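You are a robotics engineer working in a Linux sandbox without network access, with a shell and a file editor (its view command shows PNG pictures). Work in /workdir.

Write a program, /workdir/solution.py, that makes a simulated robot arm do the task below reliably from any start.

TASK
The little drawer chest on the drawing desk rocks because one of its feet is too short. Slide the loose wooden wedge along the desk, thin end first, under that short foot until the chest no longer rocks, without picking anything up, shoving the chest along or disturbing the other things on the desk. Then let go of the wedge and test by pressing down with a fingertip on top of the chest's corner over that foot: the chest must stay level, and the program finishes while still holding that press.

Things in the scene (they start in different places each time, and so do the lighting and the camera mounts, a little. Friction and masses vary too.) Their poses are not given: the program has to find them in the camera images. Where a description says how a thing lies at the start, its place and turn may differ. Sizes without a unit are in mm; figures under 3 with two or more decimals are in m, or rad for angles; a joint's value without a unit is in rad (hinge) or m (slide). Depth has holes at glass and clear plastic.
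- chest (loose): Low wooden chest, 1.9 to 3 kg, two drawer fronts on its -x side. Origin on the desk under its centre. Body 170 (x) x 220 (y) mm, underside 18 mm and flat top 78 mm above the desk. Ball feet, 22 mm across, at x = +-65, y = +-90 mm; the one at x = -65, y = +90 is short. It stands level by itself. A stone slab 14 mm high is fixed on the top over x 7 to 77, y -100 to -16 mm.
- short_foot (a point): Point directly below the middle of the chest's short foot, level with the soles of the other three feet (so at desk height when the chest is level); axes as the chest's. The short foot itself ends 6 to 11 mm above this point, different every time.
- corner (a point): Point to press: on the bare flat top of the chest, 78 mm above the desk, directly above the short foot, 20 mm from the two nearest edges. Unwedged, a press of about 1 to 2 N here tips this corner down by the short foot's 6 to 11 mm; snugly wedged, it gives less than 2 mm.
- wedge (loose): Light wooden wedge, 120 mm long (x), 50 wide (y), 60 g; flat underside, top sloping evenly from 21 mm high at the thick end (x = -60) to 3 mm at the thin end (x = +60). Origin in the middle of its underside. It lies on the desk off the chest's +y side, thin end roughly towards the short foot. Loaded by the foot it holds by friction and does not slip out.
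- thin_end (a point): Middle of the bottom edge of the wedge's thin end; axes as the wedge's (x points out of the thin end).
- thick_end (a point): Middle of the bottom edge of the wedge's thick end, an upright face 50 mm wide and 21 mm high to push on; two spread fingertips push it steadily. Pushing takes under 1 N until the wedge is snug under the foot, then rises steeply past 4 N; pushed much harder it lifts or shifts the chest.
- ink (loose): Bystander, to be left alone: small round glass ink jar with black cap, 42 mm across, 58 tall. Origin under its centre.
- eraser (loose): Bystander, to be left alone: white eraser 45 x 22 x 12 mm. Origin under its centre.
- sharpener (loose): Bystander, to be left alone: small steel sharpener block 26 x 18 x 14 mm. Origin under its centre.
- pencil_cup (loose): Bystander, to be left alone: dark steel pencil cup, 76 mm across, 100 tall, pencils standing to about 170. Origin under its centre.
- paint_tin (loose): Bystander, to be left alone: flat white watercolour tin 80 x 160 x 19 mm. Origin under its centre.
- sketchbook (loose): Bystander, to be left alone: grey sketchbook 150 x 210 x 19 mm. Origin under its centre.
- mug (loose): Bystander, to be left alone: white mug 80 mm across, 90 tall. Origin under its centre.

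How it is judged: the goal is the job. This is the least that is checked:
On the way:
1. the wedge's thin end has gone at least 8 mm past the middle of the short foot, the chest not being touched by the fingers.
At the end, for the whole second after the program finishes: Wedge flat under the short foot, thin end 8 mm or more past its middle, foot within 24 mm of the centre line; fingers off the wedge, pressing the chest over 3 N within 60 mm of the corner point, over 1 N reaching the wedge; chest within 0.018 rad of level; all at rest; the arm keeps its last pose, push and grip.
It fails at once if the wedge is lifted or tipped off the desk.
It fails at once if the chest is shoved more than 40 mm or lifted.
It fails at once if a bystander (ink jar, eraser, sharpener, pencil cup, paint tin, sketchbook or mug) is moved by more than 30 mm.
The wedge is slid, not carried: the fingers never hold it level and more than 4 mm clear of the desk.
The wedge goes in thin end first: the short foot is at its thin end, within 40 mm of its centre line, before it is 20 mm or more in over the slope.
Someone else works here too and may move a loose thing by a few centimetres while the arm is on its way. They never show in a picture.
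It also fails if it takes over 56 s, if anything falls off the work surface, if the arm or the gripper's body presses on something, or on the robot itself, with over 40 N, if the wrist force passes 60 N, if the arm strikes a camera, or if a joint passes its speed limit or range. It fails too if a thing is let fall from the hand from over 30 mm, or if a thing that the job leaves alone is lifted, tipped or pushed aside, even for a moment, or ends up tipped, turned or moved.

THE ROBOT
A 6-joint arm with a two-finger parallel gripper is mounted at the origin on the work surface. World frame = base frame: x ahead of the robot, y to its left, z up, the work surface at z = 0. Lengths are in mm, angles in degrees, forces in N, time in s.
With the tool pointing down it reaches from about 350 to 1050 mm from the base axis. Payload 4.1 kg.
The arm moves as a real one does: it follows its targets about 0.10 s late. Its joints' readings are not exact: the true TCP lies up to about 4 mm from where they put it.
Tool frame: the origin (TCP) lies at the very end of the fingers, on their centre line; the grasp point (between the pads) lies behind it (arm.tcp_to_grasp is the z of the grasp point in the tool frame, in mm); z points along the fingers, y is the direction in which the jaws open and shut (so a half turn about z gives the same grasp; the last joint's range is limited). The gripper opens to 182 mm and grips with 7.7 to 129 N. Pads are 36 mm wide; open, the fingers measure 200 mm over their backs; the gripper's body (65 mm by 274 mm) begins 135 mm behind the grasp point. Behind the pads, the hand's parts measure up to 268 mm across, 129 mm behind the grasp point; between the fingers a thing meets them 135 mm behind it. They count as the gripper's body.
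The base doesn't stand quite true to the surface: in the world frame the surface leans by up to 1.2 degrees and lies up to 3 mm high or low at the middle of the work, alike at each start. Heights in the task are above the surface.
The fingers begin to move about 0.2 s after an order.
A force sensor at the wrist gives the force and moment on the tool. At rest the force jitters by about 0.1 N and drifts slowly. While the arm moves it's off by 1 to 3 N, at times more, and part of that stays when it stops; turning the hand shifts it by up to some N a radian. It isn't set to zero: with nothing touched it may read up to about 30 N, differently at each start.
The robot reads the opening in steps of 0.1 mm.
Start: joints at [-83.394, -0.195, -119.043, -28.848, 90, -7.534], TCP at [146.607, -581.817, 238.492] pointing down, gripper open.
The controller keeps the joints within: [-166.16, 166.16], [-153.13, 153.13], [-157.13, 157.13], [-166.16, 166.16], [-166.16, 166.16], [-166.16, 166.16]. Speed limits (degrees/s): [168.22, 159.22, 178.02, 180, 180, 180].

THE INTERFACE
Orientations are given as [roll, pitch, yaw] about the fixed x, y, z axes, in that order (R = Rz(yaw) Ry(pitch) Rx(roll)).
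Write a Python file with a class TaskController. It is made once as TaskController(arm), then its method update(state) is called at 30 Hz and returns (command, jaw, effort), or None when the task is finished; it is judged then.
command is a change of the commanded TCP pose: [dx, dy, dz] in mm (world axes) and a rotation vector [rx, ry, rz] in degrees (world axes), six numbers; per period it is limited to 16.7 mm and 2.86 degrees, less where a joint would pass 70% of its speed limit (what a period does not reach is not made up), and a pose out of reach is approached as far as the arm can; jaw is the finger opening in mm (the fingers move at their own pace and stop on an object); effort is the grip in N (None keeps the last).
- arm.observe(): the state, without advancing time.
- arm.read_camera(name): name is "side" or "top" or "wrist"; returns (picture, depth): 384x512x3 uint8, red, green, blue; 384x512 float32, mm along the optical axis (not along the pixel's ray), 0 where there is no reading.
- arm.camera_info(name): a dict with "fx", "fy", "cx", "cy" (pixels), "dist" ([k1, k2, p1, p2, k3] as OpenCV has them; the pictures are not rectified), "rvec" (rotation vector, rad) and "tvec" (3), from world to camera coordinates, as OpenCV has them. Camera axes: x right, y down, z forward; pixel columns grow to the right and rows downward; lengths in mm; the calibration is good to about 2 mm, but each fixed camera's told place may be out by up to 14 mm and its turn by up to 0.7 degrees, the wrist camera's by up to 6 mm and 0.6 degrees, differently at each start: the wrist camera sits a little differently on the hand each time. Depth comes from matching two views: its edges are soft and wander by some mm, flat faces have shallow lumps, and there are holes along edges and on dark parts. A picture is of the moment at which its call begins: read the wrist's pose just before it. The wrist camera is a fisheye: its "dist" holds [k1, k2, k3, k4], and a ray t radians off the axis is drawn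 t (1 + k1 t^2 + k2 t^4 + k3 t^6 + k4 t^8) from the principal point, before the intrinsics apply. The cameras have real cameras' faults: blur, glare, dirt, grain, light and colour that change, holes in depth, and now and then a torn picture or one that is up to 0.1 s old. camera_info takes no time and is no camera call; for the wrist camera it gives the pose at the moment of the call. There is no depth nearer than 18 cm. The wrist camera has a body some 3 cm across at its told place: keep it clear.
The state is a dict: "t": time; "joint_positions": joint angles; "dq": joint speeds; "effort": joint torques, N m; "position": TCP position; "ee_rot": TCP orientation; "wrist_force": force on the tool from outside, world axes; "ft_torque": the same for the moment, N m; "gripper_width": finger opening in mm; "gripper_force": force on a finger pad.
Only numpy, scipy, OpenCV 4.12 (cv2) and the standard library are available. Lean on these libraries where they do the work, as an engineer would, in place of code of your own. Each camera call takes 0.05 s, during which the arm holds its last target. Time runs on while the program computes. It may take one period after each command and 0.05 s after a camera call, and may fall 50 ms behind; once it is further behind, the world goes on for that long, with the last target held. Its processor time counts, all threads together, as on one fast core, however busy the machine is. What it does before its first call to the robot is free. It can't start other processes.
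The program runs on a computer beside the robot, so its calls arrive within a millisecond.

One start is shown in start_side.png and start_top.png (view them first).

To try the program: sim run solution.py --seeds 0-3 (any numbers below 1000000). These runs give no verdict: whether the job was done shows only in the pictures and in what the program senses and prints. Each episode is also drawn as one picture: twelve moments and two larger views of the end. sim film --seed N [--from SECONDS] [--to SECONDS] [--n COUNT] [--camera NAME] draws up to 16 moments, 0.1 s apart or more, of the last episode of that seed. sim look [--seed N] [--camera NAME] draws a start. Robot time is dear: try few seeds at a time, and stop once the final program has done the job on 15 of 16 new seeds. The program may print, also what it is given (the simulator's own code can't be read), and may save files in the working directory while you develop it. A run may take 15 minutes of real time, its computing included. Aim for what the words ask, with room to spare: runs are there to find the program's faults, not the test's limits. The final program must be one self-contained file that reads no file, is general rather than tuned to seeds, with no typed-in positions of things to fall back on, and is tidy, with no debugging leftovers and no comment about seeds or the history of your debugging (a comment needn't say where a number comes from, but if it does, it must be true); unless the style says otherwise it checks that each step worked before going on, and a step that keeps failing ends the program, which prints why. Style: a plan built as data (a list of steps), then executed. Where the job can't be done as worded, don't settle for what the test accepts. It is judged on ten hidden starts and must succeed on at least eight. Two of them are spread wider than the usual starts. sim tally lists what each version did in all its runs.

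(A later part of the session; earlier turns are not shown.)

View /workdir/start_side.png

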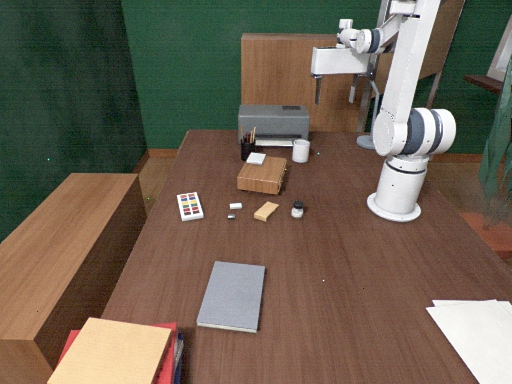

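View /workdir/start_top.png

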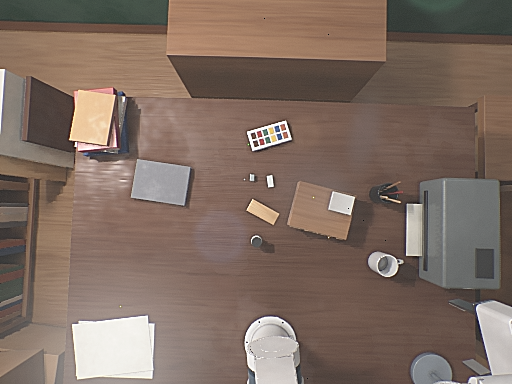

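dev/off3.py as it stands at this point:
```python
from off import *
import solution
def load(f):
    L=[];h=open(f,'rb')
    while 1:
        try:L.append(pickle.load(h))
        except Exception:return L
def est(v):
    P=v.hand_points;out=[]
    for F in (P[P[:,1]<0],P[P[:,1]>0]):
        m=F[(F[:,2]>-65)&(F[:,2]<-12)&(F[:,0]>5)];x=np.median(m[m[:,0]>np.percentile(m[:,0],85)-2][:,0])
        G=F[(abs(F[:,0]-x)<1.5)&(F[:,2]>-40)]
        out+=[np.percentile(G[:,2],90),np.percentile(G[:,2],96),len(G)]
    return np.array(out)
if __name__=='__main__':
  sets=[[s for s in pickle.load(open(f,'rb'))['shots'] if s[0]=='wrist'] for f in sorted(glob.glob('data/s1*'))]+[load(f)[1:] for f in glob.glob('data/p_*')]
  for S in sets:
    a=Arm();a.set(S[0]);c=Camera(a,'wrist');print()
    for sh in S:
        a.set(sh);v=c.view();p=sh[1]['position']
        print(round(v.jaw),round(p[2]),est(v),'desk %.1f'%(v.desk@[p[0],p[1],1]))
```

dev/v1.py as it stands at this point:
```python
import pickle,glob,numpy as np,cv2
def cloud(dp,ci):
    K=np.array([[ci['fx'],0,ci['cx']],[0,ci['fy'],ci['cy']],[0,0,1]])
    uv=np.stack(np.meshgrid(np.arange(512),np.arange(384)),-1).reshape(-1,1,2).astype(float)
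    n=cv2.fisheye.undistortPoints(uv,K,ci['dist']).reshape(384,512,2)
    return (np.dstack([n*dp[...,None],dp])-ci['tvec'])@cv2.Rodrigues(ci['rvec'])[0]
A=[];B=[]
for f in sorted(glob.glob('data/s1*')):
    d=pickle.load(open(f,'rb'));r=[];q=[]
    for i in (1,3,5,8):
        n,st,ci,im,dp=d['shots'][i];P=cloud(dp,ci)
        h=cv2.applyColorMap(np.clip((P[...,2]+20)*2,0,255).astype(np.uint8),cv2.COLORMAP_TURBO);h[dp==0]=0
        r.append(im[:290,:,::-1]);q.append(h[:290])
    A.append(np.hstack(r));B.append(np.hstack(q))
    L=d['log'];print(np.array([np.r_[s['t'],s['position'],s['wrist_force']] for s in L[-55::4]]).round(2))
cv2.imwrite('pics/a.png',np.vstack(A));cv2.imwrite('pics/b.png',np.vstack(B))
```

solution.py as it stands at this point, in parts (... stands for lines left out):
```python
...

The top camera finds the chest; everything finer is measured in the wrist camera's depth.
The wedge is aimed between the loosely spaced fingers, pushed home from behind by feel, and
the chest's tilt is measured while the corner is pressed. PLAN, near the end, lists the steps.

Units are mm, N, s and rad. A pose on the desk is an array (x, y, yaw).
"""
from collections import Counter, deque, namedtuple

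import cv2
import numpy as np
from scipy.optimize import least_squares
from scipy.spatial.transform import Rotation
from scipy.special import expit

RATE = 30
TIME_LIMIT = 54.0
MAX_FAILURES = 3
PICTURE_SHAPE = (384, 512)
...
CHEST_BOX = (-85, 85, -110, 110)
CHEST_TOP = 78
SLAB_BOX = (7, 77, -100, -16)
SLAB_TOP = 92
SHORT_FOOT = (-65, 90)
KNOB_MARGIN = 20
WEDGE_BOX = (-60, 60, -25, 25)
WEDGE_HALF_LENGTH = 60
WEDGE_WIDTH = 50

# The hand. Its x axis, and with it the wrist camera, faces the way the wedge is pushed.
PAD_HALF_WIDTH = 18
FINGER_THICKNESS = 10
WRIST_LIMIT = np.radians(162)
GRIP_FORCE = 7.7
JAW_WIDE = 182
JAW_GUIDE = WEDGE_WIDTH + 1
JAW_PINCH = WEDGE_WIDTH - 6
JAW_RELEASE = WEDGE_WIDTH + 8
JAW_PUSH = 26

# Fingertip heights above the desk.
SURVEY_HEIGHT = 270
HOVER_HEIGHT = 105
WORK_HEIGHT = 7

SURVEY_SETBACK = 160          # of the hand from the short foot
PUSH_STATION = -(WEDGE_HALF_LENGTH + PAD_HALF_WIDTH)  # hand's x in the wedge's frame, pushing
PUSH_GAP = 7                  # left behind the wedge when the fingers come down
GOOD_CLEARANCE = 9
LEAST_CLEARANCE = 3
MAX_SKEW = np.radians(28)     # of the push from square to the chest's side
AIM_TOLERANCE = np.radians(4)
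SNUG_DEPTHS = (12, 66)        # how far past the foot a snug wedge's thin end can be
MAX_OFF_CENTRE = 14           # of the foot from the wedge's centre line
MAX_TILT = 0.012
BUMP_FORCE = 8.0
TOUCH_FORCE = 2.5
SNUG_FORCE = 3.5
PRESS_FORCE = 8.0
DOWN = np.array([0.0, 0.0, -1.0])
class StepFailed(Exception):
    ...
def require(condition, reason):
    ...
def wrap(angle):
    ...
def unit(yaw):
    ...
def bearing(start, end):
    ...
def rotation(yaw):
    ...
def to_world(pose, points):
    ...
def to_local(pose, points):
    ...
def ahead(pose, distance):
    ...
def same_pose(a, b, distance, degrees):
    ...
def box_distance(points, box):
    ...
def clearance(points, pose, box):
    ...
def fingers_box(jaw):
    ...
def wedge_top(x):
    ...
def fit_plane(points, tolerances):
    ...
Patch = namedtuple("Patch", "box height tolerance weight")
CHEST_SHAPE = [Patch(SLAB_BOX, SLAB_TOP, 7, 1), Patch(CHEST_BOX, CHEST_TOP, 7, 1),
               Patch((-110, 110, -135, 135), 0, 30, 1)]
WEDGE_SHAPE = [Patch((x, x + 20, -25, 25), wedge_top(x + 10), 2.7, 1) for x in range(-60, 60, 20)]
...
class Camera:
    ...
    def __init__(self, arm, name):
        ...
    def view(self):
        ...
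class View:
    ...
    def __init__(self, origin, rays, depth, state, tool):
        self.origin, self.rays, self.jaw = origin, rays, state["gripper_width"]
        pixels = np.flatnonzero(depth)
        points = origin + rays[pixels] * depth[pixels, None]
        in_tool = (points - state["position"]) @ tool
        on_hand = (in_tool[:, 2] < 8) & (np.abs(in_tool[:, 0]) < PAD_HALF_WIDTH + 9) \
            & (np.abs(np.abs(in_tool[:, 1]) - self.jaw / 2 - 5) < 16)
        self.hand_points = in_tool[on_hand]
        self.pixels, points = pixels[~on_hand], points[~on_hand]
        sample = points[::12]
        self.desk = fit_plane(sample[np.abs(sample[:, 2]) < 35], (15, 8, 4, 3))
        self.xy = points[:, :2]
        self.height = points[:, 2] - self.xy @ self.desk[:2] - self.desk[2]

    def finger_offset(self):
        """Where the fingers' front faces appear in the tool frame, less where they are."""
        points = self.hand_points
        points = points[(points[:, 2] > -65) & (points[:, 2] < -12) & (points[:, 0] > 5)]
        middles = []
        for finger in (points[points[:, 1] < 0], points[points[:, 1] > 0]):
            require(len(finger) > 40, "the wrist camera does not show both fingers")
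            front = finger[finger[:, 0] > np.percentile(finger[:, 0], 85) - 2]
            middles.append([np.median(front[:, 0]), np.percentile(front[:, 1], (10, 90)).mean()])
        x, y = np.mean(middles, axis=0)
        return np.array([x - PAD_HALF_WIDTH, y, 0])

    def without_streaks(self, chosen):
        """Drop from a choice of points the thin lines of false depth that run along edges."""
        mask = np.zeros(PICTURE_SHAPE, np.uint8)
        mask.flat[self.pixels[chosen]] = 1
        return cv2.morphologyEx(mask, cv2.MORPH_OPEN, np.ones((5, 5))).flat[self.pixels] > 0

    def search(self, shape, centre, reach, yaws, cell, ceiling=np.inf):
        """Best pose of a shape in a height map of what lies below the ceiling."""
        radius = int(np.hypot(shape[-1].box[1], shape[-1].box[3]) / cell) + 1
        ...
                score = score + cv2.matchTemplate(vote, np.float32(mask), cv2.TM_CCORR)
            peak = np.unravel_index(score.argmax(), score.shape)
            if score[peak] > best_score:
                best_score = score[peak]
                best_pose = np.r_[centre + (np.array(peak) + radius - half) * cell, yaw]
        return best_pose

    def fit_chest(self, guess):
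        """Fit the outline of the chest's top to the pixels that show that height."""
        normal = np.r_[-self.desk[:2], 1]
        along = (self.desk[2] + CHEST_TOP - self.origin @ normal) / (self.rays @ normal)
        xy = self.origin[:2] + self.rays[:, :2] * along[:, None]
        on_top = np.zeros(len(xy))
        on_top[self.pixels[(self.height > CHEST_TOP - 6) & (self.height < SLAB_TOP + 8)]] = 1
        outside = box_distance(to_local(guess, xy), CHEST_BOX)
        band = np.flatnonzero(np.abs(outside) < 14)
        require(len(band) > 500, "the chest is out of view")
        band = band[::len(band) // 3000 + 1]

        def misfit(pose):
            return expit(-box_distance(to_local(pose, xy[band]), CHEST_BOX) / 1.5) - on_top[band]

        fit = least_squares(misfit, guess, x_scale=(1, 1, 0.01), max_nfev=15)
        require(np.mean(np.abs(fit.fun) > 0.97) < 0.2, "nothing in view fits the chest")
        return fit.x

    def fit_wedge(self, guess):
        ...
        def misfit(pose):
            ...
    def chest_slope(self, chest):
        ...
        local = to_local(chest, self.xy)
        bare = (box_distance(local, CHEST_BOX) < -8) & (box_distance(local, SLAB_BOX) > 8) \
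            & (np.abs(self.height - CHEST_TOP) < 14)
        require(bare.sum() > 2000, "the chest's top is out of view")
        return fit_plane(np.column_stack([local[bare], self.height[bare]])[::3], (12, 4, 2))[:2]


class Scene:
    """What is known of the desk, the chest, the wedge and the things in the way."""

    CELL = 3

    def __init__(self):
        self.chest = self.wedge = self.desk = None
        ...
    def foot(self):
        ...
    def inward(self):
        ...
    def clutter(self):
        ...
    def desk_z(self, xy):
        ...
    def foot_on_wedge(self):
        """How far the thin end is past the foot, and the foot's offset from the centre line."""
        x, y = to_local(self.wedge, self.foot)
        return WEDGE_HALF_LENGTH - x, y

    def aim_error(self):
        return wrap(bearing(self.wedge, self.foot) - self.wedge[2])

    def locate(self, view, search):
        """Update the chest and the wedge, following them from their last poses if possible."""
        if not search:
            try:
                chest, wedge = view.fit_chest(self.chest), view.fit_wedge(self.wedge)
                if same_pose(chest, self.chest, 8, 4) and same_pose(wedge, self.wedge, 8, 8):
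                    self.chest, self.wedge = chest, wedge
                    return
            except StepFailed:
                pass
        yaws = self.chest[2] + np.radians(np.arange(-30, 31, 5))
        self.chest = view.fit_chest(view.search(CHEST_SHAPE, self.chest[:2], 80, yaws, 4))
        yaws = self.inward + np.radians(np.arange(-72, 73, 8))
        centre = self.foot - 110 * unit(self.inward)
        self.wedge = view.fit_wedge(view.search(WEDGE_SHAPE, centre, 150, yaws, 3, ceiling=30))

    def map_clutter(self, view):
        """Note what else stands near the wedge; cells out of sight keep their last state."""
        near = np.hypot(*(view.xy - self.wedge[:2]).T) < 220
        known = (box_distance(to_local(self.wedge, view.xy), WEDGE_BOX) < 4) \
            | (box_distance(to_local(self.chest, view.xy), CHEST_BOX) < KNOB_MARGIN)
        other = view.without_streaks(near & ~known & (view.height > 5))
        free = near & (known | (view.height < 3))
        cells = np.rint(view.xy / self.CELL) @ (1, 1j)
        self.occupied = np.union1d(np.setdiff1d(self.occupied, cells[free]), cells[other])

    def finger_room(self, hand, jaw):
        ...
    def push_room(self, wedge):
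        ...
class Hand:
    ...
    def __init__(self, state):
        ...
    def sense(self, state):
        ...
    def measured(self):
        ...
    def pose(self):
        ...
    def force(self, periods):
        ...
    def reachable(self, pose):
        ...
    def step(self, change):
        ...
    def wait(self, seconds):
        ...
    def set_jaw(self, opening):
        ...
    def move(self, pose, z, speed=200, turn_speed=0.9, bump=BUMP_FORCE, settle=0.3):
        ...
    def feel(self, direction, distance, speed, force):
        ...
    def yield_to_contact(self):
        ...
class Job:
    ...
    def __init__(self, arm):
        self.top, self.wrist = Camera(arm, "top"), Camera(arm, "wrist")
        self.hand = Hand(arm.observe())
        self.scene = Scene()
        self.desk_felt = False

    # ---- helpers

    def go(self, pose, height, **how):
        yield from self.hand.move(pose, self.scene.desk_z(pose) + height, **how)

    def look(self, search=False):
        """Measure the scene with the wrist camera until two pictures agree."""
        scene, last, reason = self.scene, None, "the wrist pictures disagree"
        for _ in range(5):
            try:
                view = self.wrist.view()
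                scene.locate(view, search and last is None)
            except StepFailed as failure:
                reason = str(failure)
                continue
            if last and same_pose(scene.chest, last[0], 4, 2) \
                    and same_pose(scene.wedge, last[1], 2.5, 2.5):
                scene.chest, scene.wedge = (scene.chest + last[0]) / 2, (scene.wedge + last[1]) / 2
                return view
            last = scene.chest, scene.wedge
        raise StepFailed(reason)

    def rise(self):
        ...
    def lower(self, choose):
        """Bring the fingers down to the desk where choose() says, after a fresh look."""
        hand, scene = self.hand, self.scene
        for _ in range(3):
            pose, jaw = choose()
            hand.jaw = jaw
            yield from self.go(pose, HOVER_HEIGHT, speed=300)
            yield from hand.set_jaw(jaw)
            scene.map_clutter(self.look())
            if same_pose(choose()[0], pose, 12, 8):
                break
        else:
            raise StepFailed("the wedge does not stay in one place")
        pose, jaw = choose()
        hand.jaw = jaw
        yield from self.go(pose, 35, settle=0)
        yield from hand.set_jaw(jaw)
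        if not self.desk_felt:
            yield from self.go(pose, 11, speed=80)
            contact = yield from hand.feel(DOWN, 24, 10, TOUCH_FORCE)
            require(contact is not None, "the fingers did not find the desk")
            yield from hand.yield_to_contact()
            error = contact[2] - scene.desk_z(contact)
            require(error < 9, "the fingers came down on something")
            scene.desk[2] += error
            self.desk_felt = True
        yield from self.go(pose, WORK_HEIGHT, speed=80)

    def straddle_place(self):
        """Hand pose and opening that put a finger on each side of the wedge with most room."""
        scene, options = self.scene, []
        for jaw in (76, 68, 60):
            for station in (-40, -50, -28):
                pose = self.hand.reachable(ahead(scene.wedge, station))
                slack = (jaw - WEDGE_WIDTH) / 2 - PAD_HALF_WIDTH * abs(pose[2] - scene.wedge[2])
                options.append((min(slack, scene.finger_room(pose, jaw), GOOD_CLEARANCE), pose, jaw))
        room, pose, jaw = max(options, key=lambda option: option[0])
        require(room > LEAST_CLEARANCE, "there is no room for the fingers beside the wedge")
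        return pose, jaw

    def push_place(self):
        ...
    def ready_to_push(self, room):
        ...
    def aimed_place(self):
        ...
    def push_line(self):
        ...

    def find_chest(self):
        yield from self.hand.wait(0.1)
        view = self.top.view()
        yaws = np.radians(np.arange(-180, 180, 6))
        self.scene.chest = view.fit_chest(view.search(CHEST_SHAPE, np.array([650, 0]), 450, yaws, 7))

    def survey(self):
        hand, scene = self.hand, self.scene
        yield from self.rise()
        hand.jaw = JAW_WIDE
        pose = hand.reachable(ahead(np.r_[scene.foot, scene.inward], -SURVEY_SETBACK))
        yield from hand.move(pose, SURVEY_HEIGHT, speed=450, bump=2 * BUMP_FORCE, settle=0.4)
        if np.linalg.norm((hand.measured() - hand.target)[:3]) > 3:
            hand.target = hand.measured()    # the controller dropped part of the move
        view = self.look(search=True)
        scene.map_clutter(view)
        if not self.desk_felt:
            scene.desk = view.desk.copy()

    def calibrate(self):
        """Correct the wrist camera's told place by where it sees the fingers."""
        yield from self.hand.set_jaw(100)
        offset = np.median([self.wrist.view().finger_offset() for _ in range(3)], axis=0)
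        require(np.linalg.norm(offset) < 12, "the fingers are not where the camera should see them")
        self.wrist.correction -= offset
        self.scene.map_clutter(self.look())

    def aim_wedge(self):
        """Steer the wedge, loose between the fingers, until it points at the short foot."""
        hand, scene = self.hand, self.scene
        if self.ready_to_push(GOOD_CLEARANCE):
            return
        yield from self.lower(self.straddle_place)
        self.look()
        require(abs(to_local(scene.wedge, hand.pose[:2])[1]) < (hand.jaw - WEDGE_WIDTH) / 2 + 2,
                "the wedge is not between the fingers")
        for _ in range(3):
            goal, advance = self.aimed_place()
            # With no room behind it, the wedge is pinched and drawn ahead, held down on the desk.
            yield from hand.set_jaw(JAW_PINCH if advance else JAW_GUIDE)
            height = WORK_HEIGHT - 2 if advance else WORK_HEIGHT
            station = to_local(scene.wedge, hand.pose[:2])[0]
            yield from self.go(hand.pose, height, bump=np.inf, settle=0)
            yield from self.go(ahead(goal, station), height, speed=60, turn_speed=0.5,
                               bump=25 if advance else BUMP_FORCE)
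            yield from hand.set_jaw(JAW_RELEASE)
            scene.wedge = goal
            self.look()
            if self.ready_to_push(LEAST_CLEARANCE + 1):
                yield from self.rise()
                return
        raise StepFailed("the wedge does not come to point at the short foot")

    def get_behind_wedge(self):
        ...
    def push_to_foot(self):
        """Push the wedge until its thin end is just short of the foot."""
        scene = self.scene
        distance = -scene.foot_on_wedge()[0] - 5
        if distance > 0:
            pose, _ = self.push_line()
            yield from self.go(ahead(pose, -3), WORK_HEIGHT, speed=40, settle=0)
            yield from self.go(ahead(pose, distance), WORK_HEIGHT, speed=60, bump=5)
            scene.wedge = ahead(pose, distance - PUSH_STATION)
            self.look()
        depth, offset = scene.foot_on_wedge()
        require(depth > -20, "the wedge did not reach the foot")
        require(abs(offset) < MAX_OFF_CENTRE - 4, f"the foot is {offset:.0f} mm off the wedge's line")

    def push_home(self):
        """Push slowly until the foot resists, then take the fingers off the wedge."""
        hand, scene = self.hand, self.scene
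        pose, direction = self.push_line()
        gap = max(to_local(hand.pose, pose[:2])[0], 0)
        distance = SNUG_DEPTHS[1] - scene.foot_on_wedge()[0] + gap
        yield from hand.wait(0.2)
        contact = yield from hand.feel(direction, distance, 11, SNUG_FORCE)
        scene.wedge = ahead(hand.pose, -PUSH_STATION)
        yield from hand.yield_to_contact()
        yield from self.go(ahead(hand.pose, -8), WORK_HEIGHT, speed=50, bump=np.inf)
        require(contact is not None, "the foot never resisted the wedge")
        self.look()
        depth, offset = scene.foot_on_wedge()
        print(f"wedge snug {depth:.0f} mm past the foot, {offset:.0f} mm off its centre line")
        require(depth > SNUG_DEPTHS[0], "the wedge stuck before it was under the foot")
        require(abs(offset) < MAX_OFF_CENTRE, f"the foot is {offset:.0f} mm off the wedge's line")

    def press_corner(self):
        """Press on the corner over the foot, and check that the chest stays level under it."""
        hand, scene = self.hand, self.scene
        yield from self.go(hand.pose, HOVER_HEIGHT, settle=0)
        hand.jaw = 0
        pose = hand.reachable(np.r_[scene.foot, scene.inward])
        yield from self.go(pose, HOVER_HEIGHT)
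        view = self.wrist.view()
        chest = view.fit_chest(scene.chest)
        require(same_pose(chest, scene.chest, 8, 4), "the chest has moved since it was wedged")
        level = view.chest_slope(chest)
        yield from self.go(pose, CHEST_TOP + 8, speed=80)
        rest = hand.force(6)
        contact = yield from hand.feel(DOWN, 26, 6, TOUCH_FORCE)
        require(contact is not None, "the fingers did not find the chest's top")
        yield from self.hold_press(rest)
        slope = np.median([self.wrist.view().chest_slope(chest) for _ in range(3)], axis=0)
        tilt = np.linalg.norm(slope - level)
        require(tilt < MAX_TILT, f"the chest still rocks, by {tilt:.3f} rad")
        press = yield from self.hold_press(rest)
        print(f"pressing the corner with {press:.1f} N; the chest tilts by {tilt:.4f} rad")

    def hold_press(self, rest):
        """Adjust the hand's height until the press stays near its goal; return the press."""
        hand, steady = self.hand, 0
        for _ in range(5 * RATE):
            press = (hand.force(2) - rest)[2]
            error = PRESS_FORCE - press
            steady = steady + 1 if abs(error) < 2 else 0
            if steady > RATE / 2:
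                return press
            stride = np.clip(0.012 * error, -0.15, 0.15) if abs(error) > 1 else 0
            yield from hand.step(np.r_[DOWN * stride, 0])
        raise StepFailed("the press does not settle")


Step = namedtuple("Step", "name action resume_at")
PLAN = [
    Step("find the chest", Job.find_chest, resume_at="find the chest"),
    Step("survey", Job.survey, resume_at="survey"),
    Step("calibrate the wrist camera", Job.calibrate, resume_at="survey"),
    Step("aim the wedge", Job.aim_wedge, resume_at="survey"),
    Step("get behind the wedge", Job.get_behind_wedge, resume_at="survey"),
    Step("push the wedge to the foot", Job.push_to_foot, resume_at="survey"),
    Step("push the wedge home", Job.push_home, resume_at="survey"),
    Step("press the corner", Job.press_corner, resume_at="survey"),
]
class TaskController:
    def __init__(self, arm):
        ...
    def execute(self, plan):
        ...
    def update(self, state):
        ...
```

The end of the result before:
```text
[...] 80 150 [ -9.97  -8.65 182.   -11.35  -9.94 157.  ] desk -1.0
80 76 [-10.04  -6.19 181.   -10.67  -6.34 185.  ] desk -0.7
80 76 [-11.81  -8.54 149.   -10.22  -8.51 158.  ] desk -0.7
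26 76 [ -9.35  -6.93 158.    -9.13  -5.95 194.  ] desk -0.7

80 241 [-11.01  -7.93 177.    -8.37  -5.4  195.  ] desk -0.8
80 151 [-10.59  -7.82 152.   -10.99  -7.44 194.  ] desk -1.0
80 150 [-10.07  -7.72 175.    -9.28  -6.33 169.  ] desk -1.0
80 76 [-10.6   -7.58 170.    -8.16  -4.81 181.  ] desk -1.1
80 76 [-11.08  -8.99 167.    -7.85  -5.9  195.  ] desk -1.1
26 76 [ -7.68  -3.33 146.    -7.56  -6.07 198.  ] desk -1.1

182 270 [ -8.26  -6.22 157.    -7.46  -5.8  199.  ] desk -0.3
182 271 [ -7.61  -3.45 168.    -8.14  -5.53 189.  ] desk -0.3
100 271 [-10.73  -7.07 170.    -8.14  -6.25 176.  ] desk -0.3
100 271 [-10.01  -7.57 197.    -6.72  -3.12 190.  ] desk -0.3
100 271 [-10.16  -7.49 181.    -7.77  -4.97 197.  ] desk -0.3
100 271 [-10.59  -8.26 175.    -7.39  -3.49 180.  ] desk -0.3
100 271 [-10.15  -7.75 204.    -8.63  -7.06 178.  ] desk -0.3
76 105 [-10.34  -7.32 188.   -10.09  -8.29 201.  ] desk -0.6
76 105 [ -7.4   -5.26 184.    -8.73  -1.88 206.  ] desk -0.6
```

```bash
cd /workdir; python3 - <<'E'
s=open('solution.py').read()
def R(a,b):
    global s
    assert s.count(a)==1,a
    s=s.replace(a,b)
i=s.index('    def finger_offset');j=s.index('    def without_streaks')
s=s[:i]+'''    def finger_offset(self):
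        """Where the fingers' front faces appear in the tool frame, less where they are."""
        points = self.hand_points[self.hand_points[:, 0] > 5]
        places = []
        for finger in (points[points[:, 1] < 0], points[points[:, 1] > 0]):
            shank = finger[(finger[:, 2] > -65) & (finger[:, 2] < -15)]
            require(len(shank) > 40, "the wrist camera does not show both fingers")
            front = shank[shank[:, 0] > np.percentile(shank[:, 0], 85) - 2]
            x = np.median(front[:, 0])
            tip = finger[(np.abs(finger[:, 0] - x) < 1.5) & (finger[:, 2] > -40)]
            require(len(tip) > 20, "the wrist camera does not show both fingertips")
            places.append([x, np.percentile(front[:, 1], (10, 90)).mean(),
                           np.percentile(tip[:, 2], 90)])
        return np.mean(places, axis=0) - (PAD_HALF_WIDTH, 0, SEEN_TIP_Z)

'''+s[j:]
R('''FINGER_THICKNESS = 10
''','''FINGER_THICKNESS = 10
SEEN_TIP_Z = -8.2             # tool z of the 90th percentile of a fingertip's depth readings
''')
R("WORK_HEIGHT = 7","SKIM_HEIGHT = 36\nWORK_HEIGHT = 9")
i=s.index('        yield from self.go(pose, 35');j=s.index('    def straddle_place')
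s=s[:i]+'''        yield from self.go(pose, SKIM_HEIGHT)
        yield from hand.set_jaw(jaw)
        before = scene.wedge
        self.look()
        require(same_pose(scene.wedge, before, 5, 5), "the wedge has moved under the hand")
        yield from self.go(pose, WORK_HEIGHT, speed=60)

'''+s[j:]
R("        self.desk_felt = False\n","")
i=s.index('    def survey(');j=s.index('    def aim_wedge')
s=s[:i]+'''    def go_to_viewpoint(self):
        hand, scene = self.hand, self.scene
        yield from self.rise()
        hand.jaw = JAW_WIDE
        pose = hand.reachable(ahead(np.r_[scene.foot, scene.inward], -SURVEY_SETBACK))
        yield from hand.move(pose, SURVEY_HEIGHT, speed=450, bump=2 * BUMP_FORCE, settle=0.4)
        yield from hand.set_jaw(JAW_WIDE)
        error = np.linalg.norm((hand.measured() - hand.target)[:3])
        if error > 3:
            hand.target = hand.measured()    # the controller dropped part of the move
        require(error < 30, "the arm did not reach the viewpoint")

    def calibrate(self):
        """Correct the wrist camera's told place by where it sees the fingers."""
        yield from self.hand.wait(0.1)
        offset = np.median([self.wrist.view().finger_offset() for _ in range(5)], axis=0)
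        require(np.linalg.norm(offset) < 14, "the fingers are not where the camera should see them")
        self.wrist.correction -= offset

    def survey(self):
        yield from self.hand.wait(0.1)
        view = self.look(search=True)
        self.scene.map_clutter(view)
        self.scene.desk = view.desk

'''+s[j:]
i=s.index('PLAN = [');j=s.index('class TaskController')
s=s[:i]+'''START_OVER = "go to the viewpoint"
PLAN = [
    Step("find the chest", Job.find_chest, resume_at="find the chest"),
    Step("go to the viewpoint", Job.go_to_viewpoint, resume_at=START_OVER),
    Step("calibrate the wrist camera", Job.calibrate, resume_at="calibrate the wrist camera"),
    Step("survey", Job.survey, resume_at=START_OVER),
    Step("aim the wedge", Job.aim_wedge, resume_at=START_OVER),
    Step("get behind the wedge", Job.get_behind_wedge, resume_at=START_OVER),
    Step("push the wedge to the foot", Job.push_to_foot, resume_at=START_OVER),
    Step("push the wedge home", Job.push_home, resume_at=START_OVER),
    Step("press the corner", Job.press_corner, resume_at=START_OVER),
]


'''+s[j:]
R("distance, 11, SNUG_FORCE","distance, 8, SNUG_FORCE")
R("CHEST_TOP + 8, speed=80","CHEST_TOP + 6, speed=60")
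R("DOWN, 26, 6, TOUCH_FORCE","DOWN, 20, 2, TOUCH_FORCE")
R("np.clip(0.012 * error, -0.15, 0.15)","np.clip(0.004 * error, -0.1, 0.03)")
R("        level = view.chest_slope(chest)\n","        level = view.chest_slope(chest)\n        scene.desk = view.desk\n")
open('solution.py','w').write(s)
E
cat > dev/off4.py <<'E'
from off3 import *
S0=load(sys.argv[1]);a=Arm();a.set(S0[0]);v=Camera(a,'top').view();S=Scene()
S.chest=v.fit_chest(v.search(CHEST_SHAPE,np.array([650,0]),450,np.radians(np.arange(-180,180,6)),7))
a.set(S0[1]);c=Camera(a,'wrist');row=[]
for i,sh in enumerate(S0[1:]):
    a.set(sh);v=c.view()
    try:
        print('%.1f'%sh[1]['t'],round(v.jaw),v.finger_offset(),end=' ');S.locate(v,i==0);S.map_clutter(v);print(S.foot,D(S.wedge),np.array(S.foot_on_wedge()),round(S.push_room(S.wedge)))
    except StepFailed as e:print(e)
    if S.wedge is None:continue
    im=np.zeros((400,400,3),np.uint8);L=lambda p:np.clip((to_local(S.wedge,p)[:,::-1]*-1.2+200).astype(int),0,399)
    q=L(v.xy);im[q[:,1],q[:,0]]=cv2.applyColorMap(np.clip(v.height*2.5+20,0,255).astype(np.uint8),cv2.COLORMAP_TURBO)[:,0]
    for p in L(S.clutter):cv2.circle(im,tuple(map(int,p)),1,(255,255,255))
    for P,b in((S.wedge,WEDGE_BOX),(S.chest,CHEST_BOX)):cv2.polylines(im,[(to_local(S.wedge,to_world(P,[(b[0],b[2]),(b[1],b[2]),(b[1],b[3]),(b[0],b[3])]))[:,::-1]*-1.2+200).astype(np.int32)],True,(0,255,0))
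    cv2.putText(im,'%.1f'%sh[1]['t'],(5,390),0,.6,(255,255,255));row.append(im)
while len(row)%5:row.append(row[0]*0)
cv2.imwrite('pics/a.png',np.vstack([np.hstack(row[i:i+5]) for i in range(0,len(row),5)]))
E
python3 dev/off4.py data/p_*
```

View /workdir/pics/a.png

```text
3.5 182 [-1.92  1.19  0.33] [550.38  71.81] [533.14 219.07 -85.41] [-88.17   5.39] 43
3.7 182 [-2.05  1.3   0.32] [550.73  70.68] [533.01 219.03 -85.99] [-89.22   7.3 ] 43
4.4 100 [-1.29  1.24 -1.23] [550.45  71.56] [533.35 218.27 -86.26] [-87.52   7.47] 42
4.5 100 [-1.6   1.43 -0.15] [550.51  71.08] [533.27 218.35 -86.73] [-88.02   8.79] 42
4.5 100 [-1.52  1.44 -0.77] [550.62  72.  ] [533.15 218.71 -86.22] [-87.54   7.75] 40
4.6 100 [-1.35  1.42 -0.78] [550.43  71.68] [533.06 218.48 -86.72] [-87.55   8.93] 42
4.6 100 [-1.39  1.55 -1.19] [550.93  71.29] [533.05 218.92 -86.75] [-88.41   9.46] -2
5.9 76 [-1.86  1.72 -1.75] [550.44  74.97] [534.27 219.63 -85.66] [-85.46   5.16] 42
6.0 76 [-1.85  1.6   0.15] [550.36  74.92] [533.98 219.77 -85.54] [-85.68   5.07] 42
```

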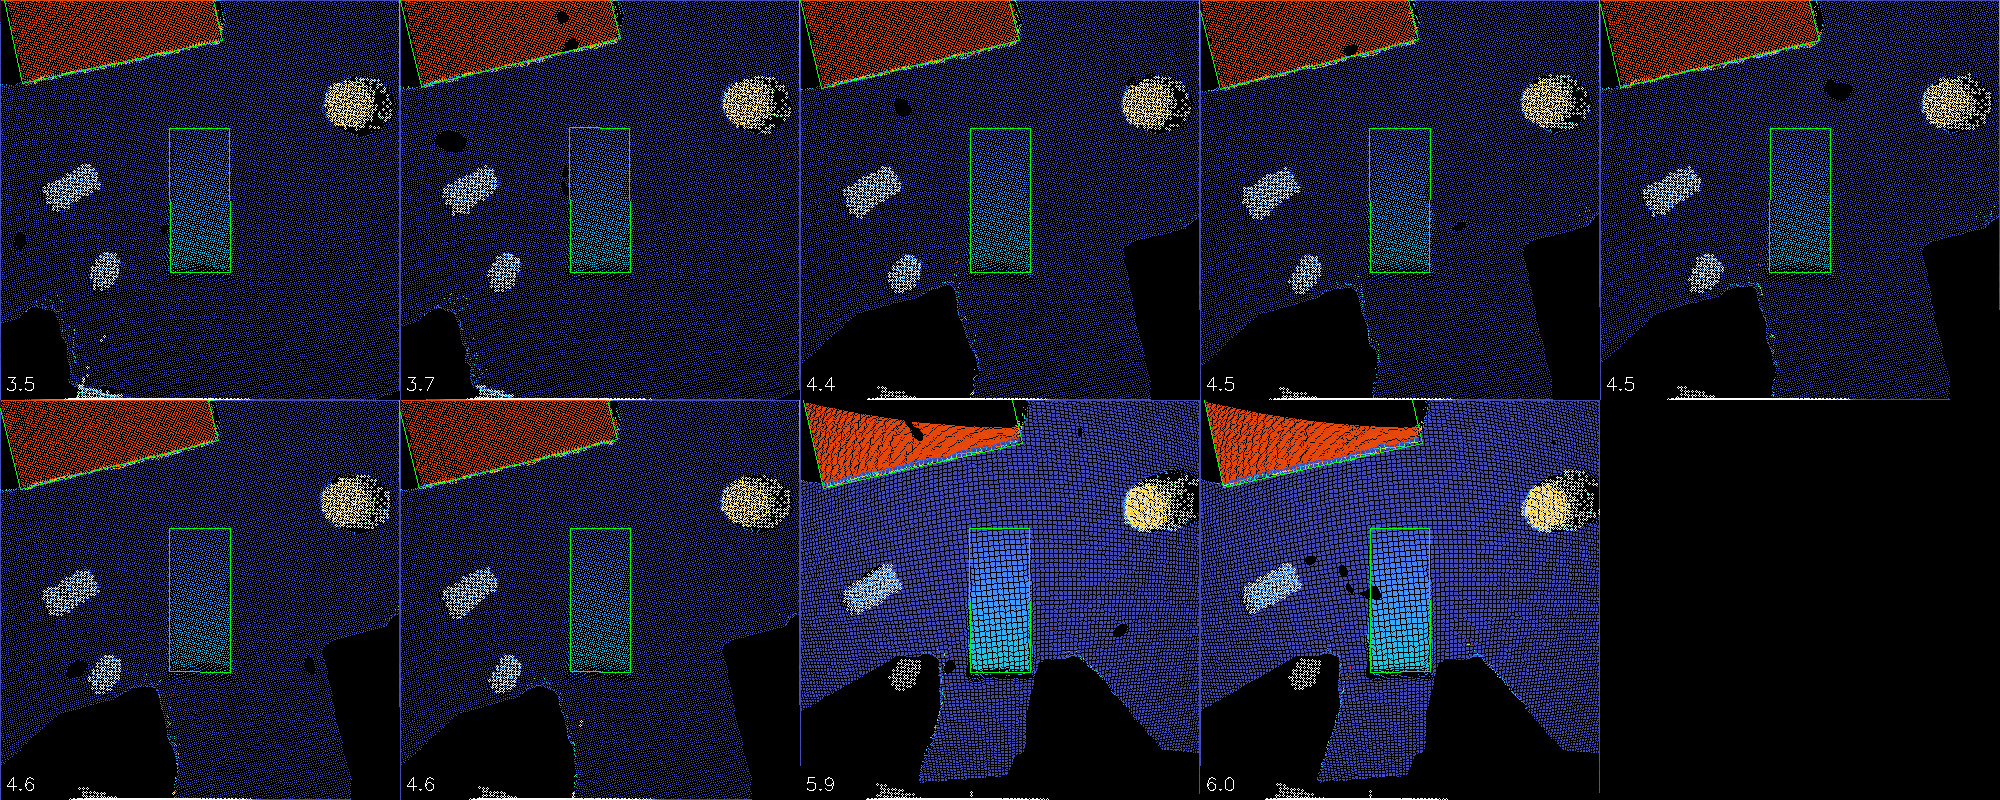

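```bash
cd /workdir; python3 - <<'E'
s=open('solution.py').read()
def R(a,b):
    global s
    assert s.count(a)==1,a
    s=s.replace(a,b)
R("near & ~known & (view.height > 5))","near & ~known & (view.height > 5) & (view.height < 95))")
R('''        self.hand_points = in_tool[on_hand]
        self.pixels, points = pixels[~on_hand], points[~on_hand]
''','''        self.hand_points = in_tool[on_hand]
        mask = np.zeros(PICTURE_SHAPE, np.uint8)
        mask.flat[pixels[on_hand]] = 1
        clear = cv2.dilate(mask, np.ones((7, 7))).ravel()[pixels] == 0
        self.pixels, points = pixels[clear], points[clear]
''')
R('''    def fit_chest(self, guess):
        """Fit the outline of the chest's top to the pixels that show that height."""
        normal = np.r_[-self.desk[:2], 1]
        along = (self.desk[2] + CHEST_TOP - self.origin @ normal) / (self.rays @ normal)
        xy = self.origin[:2] + self.rays[:, :2] * along[:, None]
''','''    @cached_property
    def top_xy(self):
        """Where each pixel's ray crosses the level of the chest's top."""
        normal = np.r_[-self.desk[:2], 1]
        along = (self.desk[2] + CHEST_TOP - self.origin @ normal) / (self.rays @ normal)
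        return self.origin[:2] + self.rays[:, :2] * along[:, None]

    def covers(self, xy):
        """Whether this place on the chest's top lies within the picture."""
        return np.hypot(*(self.top_xy - xy).T).min() < 2

    def fit_chest(self, guess):
        """Fit the outline of the chest's top to the pixels that show that height."""
        xy = self.top_xy
''')
R("deque, namedtuple\n","deque, namedtuple\nfrom functools import cached_property\n")
i=s.index('    def locate(');j=s.index('    def map_clutter')
s=s[:i]+'''    def locate(self, view):
        """Update the chest, if it is in view, and the wedge; search afresh if one has moved."""
        if view.covers(self.foot):
            yaws = self.chest[2] + np.radians(np.arange(-30, 31, 5))
            self.chest = follow(view.fit_chest, self.chest,
                                lambda: view.search(CHEST_SHAPE, self.chest[:2], 80, yaws, 4))
        yaws = self.inward + np.radians(np.arange(-72, 73, 8))
        centre = self.foot - 110 * unit(self.inward)
        self.wedge = follow(view.fit_wedge, self.wedge,
                            lambda: view.search(WEDGE_SHAPE, centre, 150, yaws, 3, ceiling=30))

'''+s[j:]
R('''class Scene:''','''def follow(fit, last, search):
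    """Fit a thing from its last pose or, if it is no longer there, from a search."""
    if last is not None:
        with suppress(StepFailed):
            pose = fit(last)
            if same_pose(pose, last, 6, 5):
                return pose
    return fit(search())


class Scene:''')
R("from functools","from contextlib import suppress\nfrom functools")
R("def look(self, search=False)","def look(self)")
R("scene.locate(view, search and last is None)","scene.locate(view)")
R("self.look(search=True)","self.look()")
R('''just short of the foot."""
        scene = self.scene
        distance = -scene.foot_on_wedge()[0] - 5''','''under the foot, well short of snug."""
        scene = self.scene
        distance = 5 - scene.foot_on_wedge()[0]''')
R("depth > -20","depth > -10")
open('solution.py','w').write(s)
E
sed -i 's/S.locate(v,i==0)/S.locate(v)/' dev/off4.py; python3 dev/off4.py data/p_*; rm data/p_* data/t_*
cat > dev/plot.py <<'E'
import sys,numpy as np,cv2
rows=[]
for f in sys.argv[1:]:
    L=np.loadtxt(f);t=L[:,0];F=L[:,9:12]-np.median(L[130:140,9:12],0);u=np.c_[np.cos(L[:,4]),np.sin(L[:,4])]
    im=np.full((330,1900,3),255,np.uint8);X=t*1900/45
    for v in range(-5,26,5):cv2.line(im,(0,270-v*10),(1900,270-v*10),(200,200,200));cv2.putText(im,str(v),(0,270-v*10),0,.4,(0,0,0))
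    for s in range(0,45,2):cv2.putText(im,str(s),(int(s*1900/45),325),0,.4,(0,0,0))
    for y,c in((-(F[:,:2]*u).sum(1),(0,0,255)),(F[:,2],(255,0,0)),(F[:,1]*u[:,0]-F[:,0]*u[:,1],(0,180,0)),(L[:,3],(0,0,0))):
        cv2.polylines(im,[np.c_[X,270-y*10].astype(np.int32)],False,c)
    cv2.putText(im,f,(30,15),0,.5,(0,0,0));rows.append(im)
cv2.imwrite('pics/b.png',np.vstack(rows))
E
sim run dev/log.py --seeds 11,22; python3 dev/plot.py data/t_*
```

View /workdir/pics/b.png

```text
3.5 182 [-1.92  1.19  0.33] [550.38  71.81] [533.14 219.07 -85.41] [-88.16   5.39] 43
3.7 182 [-2.05  1.3   0.32] [550.73  70.68] [533.01 219.03 -85.99] [-89.23   7.3 ] 43
4.4 100 [-1.29  1.24 -1.23] [550.45  71.56] [533.35 218.27 -86.26] [-87.52   7.47] 42
4.5 100 [-1.6   1.43 -0.15] [550.51  71.08] [533.27 218.35 -86.73] [-88.01   8.79] 42
4.5 100 [-1.52  1.44 -0.77] [550.62  72.  ] [533.15 218.71 -86.22] [-87.54   7.75] 40
4.6 100 [-1.35  1.42 -0.78] [550.43  71.68] [533.06 218.49 -86.72] [-87.57   8.93] 42
4.6 100 [-1.39  1.55 -1.19] [550.93  71.29] [533.05 218.91 -86.75] [-88.4    9.46] 42
5.9 76 [-1.86  1.72 -1.75] [550.93  71.29] [534.27 219.55 -85.65] [-89.09   5.34] 42
6.0 76 [-1.85  1.6   0.15] [550.93  71.29] [534.02 219.74 -85.74] [-89.3    5.82] 42
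seed 11: stopped at 28.37 s: the program stopped with an error, or used up its computing time (28.37 s, 0.72 s of it while the program computed)
  peaks (forces smoothed over 0.04 s; joint_speed as a share of its limit): {'wrist_N': 4.8, 'joint_speed': 0.52}
  printed:
    Traceback (most recent call last):
      File "/workdir/dev/log.py", line 21, in update
        r=super().update(st);h=s.job.hand
      File "<string>", line 775, in update
      File "<string>", line 759, in execute
      File "/workdir/dev/log.py", line 13, in f
        yield from st.action(j)
      File "<string>", line 625, in survey
      File "<string>", line 488, in look
      File "<string>", line 172, in view
      File "/workdir/dev/log.py", line 10, in read_camera
        r=s.a.read_camera(n);s.shots.append((n,s.st,s.ci,r[0],r[1]));s.k=getattr(s,'k',None) or open('data/p_%d.pkl'%abs(s.st['position'][0]*1e6%1e5),'wb');pickle.dump(s.shots[-1],s.k);s.k.flush();return r
                                                                                                                                                            ~~~~~~~~~~~^^^^^^^^^^^^^^^^^
    OSError: [Errno 27] File too large
    0.1 find the chest: chest [ 405.7 -156.   -42.4]
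    3.1 go to the viewpoint: chest [ 405.7 -156.   -42.4]
    3.2 calibrate the wrist camera: chest [ 405.7 -156.   -42.4]
    3.6 survey: chest [ 416.9 -153.5  -43. ] wedge [ 525.4   25.4 -121.3] foot [-47.8 -45.2] aim -22.7 room 58 J6 132 desk -5.6
    10.2 aim the wedge: chest [ 402.7 -185.9  -42.6] wedge [ 519.1   28.7 -133.6] foot [-86.9  -2.9] aim -1.1 room 67 J6 132 desk -5.5
    13.1 get behind the wedge: chest [ 402.7 -185.9  -42.6] wedge [ 518.3   27.4 -133.2] foot [-85.3  -4.2] aim -1.6 room -25 J6 134 desk -5.5
    'push the wedge to the foot' failed at 16.1 s: the foot is 110 mm off the wedge's line
    18.8 go to the viewpoint: chest [ 484.6 -252.9  -37.9] wedge [ 447.7  -34.4 -141.4] foot [ 24.8 109.5] aim 72.2 room -25 J6 119 desk -5.9
    18.9 calibrate the wrist camera: chest [ 484.6 -252.9  -37.9] wedge [ 447.7  -34.4 -141.4] foot [ 24.8 109.5] aim 72.2 room -25 J6 119 desk -5.9
    19.3 survey: chest [ 408.1 -155.2  -38.7] wedge [ 446.7  -33.6 -139.7] foot [ 27.8 -13.2] aim -22.3 room 4 J6 119 desk -3.9
    'aim the wedge' failed at 25.1 s: there is no free lane from the wedge to the short foot
    27.8 go to the viewpoint: chest [ 489.8 -223.7  -39.9] wedge [ 438.8  -18.1 -124.4] foot [ 14.9 102.1] aim 66.2 room 20 J6 123 desk -3.6
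    27.9 calibrate the wrist camera: chest [ 489.8 -223.7  -39.9] wedge [ 438.8  -18.1 -124.4] foot [ 14.9 102.1] aim 66.2 room 20 J6 123 desk -3.6
seed 22: stopped at 26.80 s: the program stopped with an error, or used up its computing time (26.8 s, 0.42 s of it while the program computed)
  peaks (forces smoothed over 0.04 s; joint_speed as a share of its limit): {'wrist_N': 2.42, 'joint_speed': 0.42}
  printed:
    Traceback (most recent call last):
      File "/workdir/dev/log.py", line 21, in update
        r=super().update(st);h=s.job.hand
      File "<string>", line 775, in update
      File "<string>", line 759, in execute
      File "/workdir/dev/log.py", line 13, in f
        yield from st.action(j)
      File "<string>", line 625, in survey
      File "<string>", line 488, in look
      File "<string>", line 172, in view
      File "/workdir/dev/log.py", line 10, in read_camera
        r=s.a.read_camera(n);s.shots.append((n,s.st,s.ci,r[0],r[1]));s.k=getattr(s,'k',None) or open('data/p_%d.pkl'%abs(s.st['position'][0]*1e6%1e5),'wb');pickle.dump(s.shots[-1],s.k);s.k.flush();return r
                                                                                                                                                            ~~~~~~~~~~~^^^^^^^^^^^^^^^^^
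    OSError: [Errno 27] File too large
    0.1 find the chest: chest [635.   -4.5  18.1]
    3.5 go to the viewpoint: chest [635.   -4.5  18.1]
    3.6 calibrate the wrist camera: chest [635.   -4.5  18.1]
    4.0 survey: chest [640.7   3.1  16.9] wedge [535.  217.2 -86.4] foot [-87.7   8.1] aim 3.1 room 41 J6 87 desk 0.3
    4.0 aim the wedge: chest [640.7   3.1  16.9] wedge [535.  217.2 -86.4] foot [-87.7   8.1] aim 3.1 room 41 J6 87 desk 0.3
    7.5 get behind the wedge: chest [640.7   3.1  16.9] wedge [536.5 217.1 -85.3] foot [-87.6   3.8] aim 1.5 room 43 J6 108 desk 0.3
    'push the wedge to the foot' failed at 10.6 s: the wedge did not reach the foot
    13.1 go to the viewpoint: chest [619.5 -48.7  15.3] wedge [549.2 123.4 -83.5] foot [-39.9 -27.6] aim -15.4 room 56 J6 86 desk 0.3
    13.2 calibrate the wrist camera: chest [619.5 -48.7  15.3] wedge [549.2 123.4 -83.5] foot [-39.9 -27.6] aim -15.4 room 56 J6 86 desk 0.3
    13.6 survey: chest [640.    2.8  17.1] wedge [547.7 124.  -84.6] foot [ 5.6 -1.4] aim -1.5 room 53 J6 86 desk -0.6
    13.6 aim the wedge: chest [640.    2.8  17.1] wedge [547.7 124.  -84.6] foot [ 5.6 -1.4] aim -1.5 room 53 J6 86 desk -0.6
    'get behind the wedge' failed at 17.1 s: the wedge no longer points at the foot
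    19.7 go to the viewpoint: chest [614.9 -43.6  17.6] wedge [549.3 123.6 -83.4] foot [-37.8 -35. ] aim -19.7 room 53 J6 84 desk -0.6
    19.8 calibrate the wrist camera: chest [614.9 -43.6  17.6] wedge [549.3 123.6 -83.4] foot [-37.8 -35. ] aim -19.7 room 53 J6 84 desk -0.6
    20.1 survey: chest [640.5   3.   17.1] wedge [548.3 123.3 -84.3] foot [ 6.5 -1.8] aim -1.9 room 53 J6 84 desk 0.2
    20.1 aim the wedge: chest [640.5   3.   17.1] wedge [548.3 123.3 -84.3] foot [ 6.5 -1.8] aim -1.9 room 53 J6 84 desk 0.2
    'get behind the wedge' failed at 23.7 s: the wedge no longer points at the foot
    26.2 go to the viewpoint: chest [614.1 -44.4  17.2] wedge [549.2 123.5 -83.2] foot [-37.6 -35.8] aim -20.1 room 54 J6 84 desk 0.2
    26.4 calibrate the wrist camera: chest [614.1 -44.4  17.2] wedge [549.2 123.5 -83.2] foot [-37.6 -35.8] aim -20.1 room 54 J6 84 desk 0.2
seed 11 drawn, picture: /workdir/pics/film_15_11.png
seed 22 drawn, picture: /workdir/pics/film_15_22.png
2 run
```

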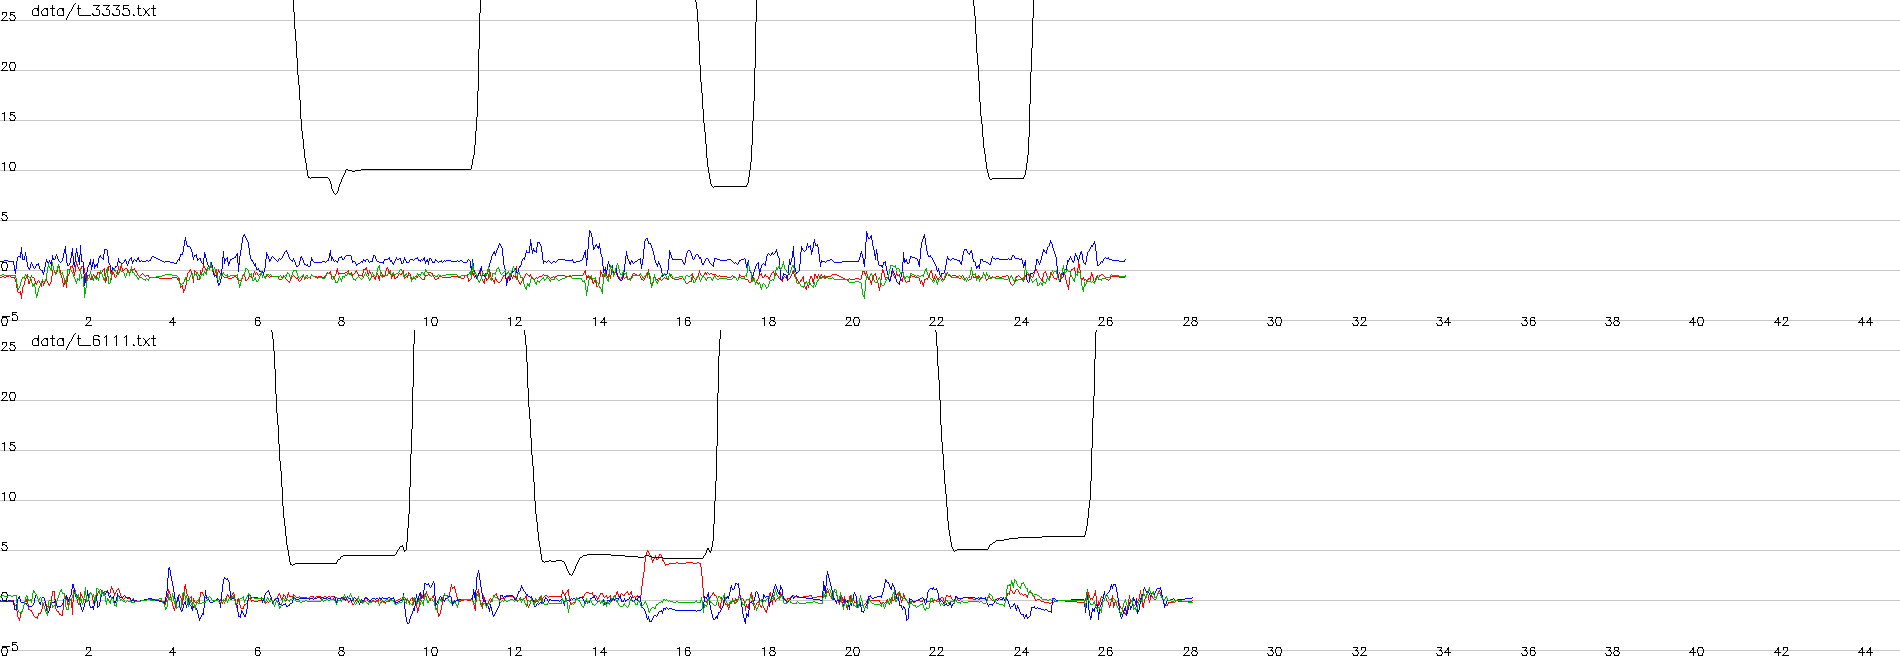

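```bash
cd /workdir; ls -la data/p_*; cat > dev/sheet.py <<'E'
from off3 import *
exec(open('dev/v1.py').read().split('A=[]')[0])
S=load(sys.argv[1]);T=[float(x) for x in sys.argv[2].split(',')];A=[]
for t in T:
    n,st,ci,im,dp=min(S,key=lambda s:abs(s[1]['t']-t));P=cloud(dp,ci)
    h=cv2.applyColorMap(np.clip((P[...,2]+20)*2,0,255).astype(np.uint8),cv2.COLORMAP_TURBO);h[dp==0]=0
    cv2.putText(h,'%.1f'%st['t'],(5,280),0,.6,(255,255,255));A.append(np.vstack([im[:290,:,::-1],h[:290]]))
while len(A)%4:A.append(A[0]*0)
cv2.imwrite('pics/b.png',np.vstack([np.hstack(A[i:i+4]) for i in range(0,len(A),4)]))
E
for f in data/p_*; do python3 -c "
import pickle;s=pickle.load(open('$f','rb'));print('$f',s[2]['tvec'])"; python3 dev/off4.py $f | head -24; done
```

```text
-rw-r--r-- 1 agent agent 67108864 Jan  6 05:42 data/p_52943.pkl
-rw-r--r-- 1 agent agent 67108864 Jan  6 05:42 data/p_53908.pkl
data/p_52943.pkl [  74.10333819  566.24964046 1170.81063998]
3.6 182 [-1.89  1.6   1.02] [550.79  71.9 ] [533.22 218.51 -86.5 ] [-87.41   8.58] 42
3.7 182 [-2.03  1.33  0.63] [550.3   70.62] [532.87 218.88 -86.25] [-89.08   7.68] 43
3.7 182 [-1.94  1.56 -0.36] [550.52  72.01] [533.17 218.92 -86.39] [-87.7    8.03] 42
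3.8 182 [-1.98  1.37  1.48] [550.53  72.19] [533.02 218.87 -85.66] [-87.58   6.34] 43
3.8 182 [-2.08  1.05  0.21] [550.92  71.45] [532.87 218.57 -86.26] [-87.99   8.4 ] 43
4.0 182 [-1.84  1.25  0.2 ] [550.46  72.02] [533.15 218.75 -86.53] [-87.51   8.39] 39
4.1 182 [-1.99  1.44  2.25] [550.25  71.53] [533.05 218.64 -86.36] [-87.91   7.83] 42
5.5 26 [-1.23  1.04 -3.25] [550.25  71.53] [535.17 219.61 -85.4 ] [-88.81   3.14] 41
5.5 26 [-1.21  1.   -1.3 ] [550.25  71.53] [535.02 219.68 -85.43] [-88.9    3.37] 42
6.5 26 [-1.56  1.19 -0.33] [550.25  71.53] [534.9  220.24 -85.25] [-89.47   2.95] 42
6.5 26 [-1.39  1.07  1.5 ] [550.25  71.53] [535.19 220.22 -85.44] [-89.42   3.17] 41
7.5 26 [-1.4   1.21  6.23] [550.25  71.53] [534.85 218.87 -85.18] [-88.12   2.94] 42
7.6 26 [-1.39  1.03  7.88] [550.25  71.53] [535.03 219.03 -85.37] [-88.25   3.26] 42
10.6 26 [-1.34  1.2   0.31] [527.35  21.99] [547.73 125.29 -83.59] [-40.37 -31.8 ] 54
10.7 26 [-1.22  1.09  0.09] [527.35  21.99] [547.6  125.21 -83.61] [-40.32 -31.63] 54
13.2 182 [-1.91  1.58  0.07] [549.97  71.08] [545.79 125.62 -85.52] [ 5.3 -0.1] 53
13.3 182 [-1.97  1.61 -1.1 ] [549.89  71.34] [546.15 125.14 -85.06] [ 6.08 -0.91] 54
13.3 182 [-2.07  1.37  0.42] [549.68  70.93] [546.14 125.16 -83.93] [ 5.7  -2.22] 53
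13.4 182 [-2.13  1.15  0.46] [549.99  71.39] [545.69 124.92 -84.6 ] [ 6.3  -0.76] 55
13.4 182 [-1.96  1.2  -0.78] [549.5   71.33] [546.03 125.23 -84.46] [ 6.02 -1.75] 52
13.6 182 [-1.99  1.69  0.19] [549.8   71.17] [546.05 125.37 -84.36] [ 5.7 -1.6] 55
13.6 182 [-2.14  1.31 -0.14] [549.31  71.08] [545.68 125.59 -84.76] [ 5.4  -1.37] 52
15.0 26 [-1.26  0.92  0.31] [550.4   74.45] [547.55 126.84 -83.56] [ 7.62 -3.06] 54
15.1 26 [-1.17  1.09  0.39] [550.59  74.3 ] [547.72 126.43 -83.04] [ 7.91 -3.47] 55
data/p_53908.pkl [  72.56069919  563.58124989 1205.79975501]
3.2 182 [-5.01  2.92 -0.49] [431.76 -37.86] [ 526.2    31.07 -120.61] [-47.41 -46.21] 57
3.3 182 [-5.17  3.22 -0.99] [431.81 -37.71] [ 526.15   31.34 -120.98] [-47.75 -45.36] 58
3.4 182 [-4.97  3.16 -1.  ] [431.95 -37.77] [ 526.46   31.18 -120.37] [-47.26 -46.69] 58
3.4 182 [-5.1   3.41 -0.45] [431.77 -37.46] [ 526.23   31.19 -120.9 ] [-47.41 -45.81] 57
3.5 182 [-5.08  3.17  0.  ] [431.96 -37.42] [ 526.29   30.96 -120.97] [-47.16 -45.71] 57
3.6 182 [-5.    2.97 -0.19] [431.68 -37.57] [ 526.51   31.79 -121.65] [-48.79 -44.35] 57
3.7 182 [-4.95  3.08 -0.08] [432.29 -37.3 ] [ 526.45   30.8  -120.87] [-46.75 -45.89] 58
5.0 76 [-5.22  2.63  0.34] [433.19 -38.28] [ 525.83   30.52 -120.29] [-46.12 -45.31] 57
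5.1 76 [-5.08  2.51 -0.31] [432.72 -38.4 ] [ 525.85   30.1  -120.4 ] [-46.2  -45.69] 56
6.0 76 [-5.26  2.71  1.16] [434.65 -38.43] [ 525.96   30.2  -120.5 ] [-45.47 -43.85] 57
6.1 76 [-5.18  2.61  0.72] [434.84 -38.66] [ 526.22   30.4  -120.43] [-45.82 -43.83] 56
7.1 76 [-5.15  2.99 15.85] [415.89 -69.91] [ 527.04   29.56 -121.29] [-82.72 -43.36] -24
7.2 76 [-5.13  2.84 15.42] [415.89 -69.91] [ 527.03   29.57 -121.38] [-82.8  -43.11] -24
9.4 58 [-4.95  3.11 10.21] [415.89 -69.91] [ 520.52   34.57 -133.62] [-87.82  -3.7 ] -25
9.4 58 [-5.16  3.05  6.72] [415.89 -69.91] [ 520.42   34.6  -133.34] [-87.75  -4.33] -25
11.0 26 [-4.97  2.77 -0.57] [415.89 -69.91] [ 520.15   34.81 -132.82] [-87.67  -5.33] -24
11.0 26 [-4.98  2.8   0.7 ] [415.89 -69.91] [ 520.23   34.78 -133.08] [-87.73  -4.74] -24
12.0 26 [-4.78  2.85  0.85] [415.89 -69.91] [ 520.47   35.04 -132.92] [-88.07  -5.15] -24
12.0 26 [-4.95  2.93  1.67] [415.89 -69.91] [ 520.58   34.91 -132.61] [-88.02  -6.11] -25
13.1 26 [-4.86  2.93 15.6 ] [415.89 -69.91] [ 519.31   33.23 -132.75] [-85.94  -5.96] -23
13.1 26 [-4.73  2.87 15.48] [415.89 -69.91] [ 519.3    33.38 -133.47] [-86.11  -4.02] -24
16.1 26 [-5.03  2.95 -1.1 ] [ 487.74 -136.39] [ 449.05  -28.61 -141.47] [ 23.11 108.41] 1
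16.3 26 [-4.91  3.06 -0.56] [ 489.15 -139.7 ] [ 449.03  -28.65 -141.75] [ 22.74 112.05] 1
18.9 182 [-5.11  3.18  0.62] [413.11 -38.95] [ 446.61  -27.3  -139.91] [ 26.86 -12.66] 44
```

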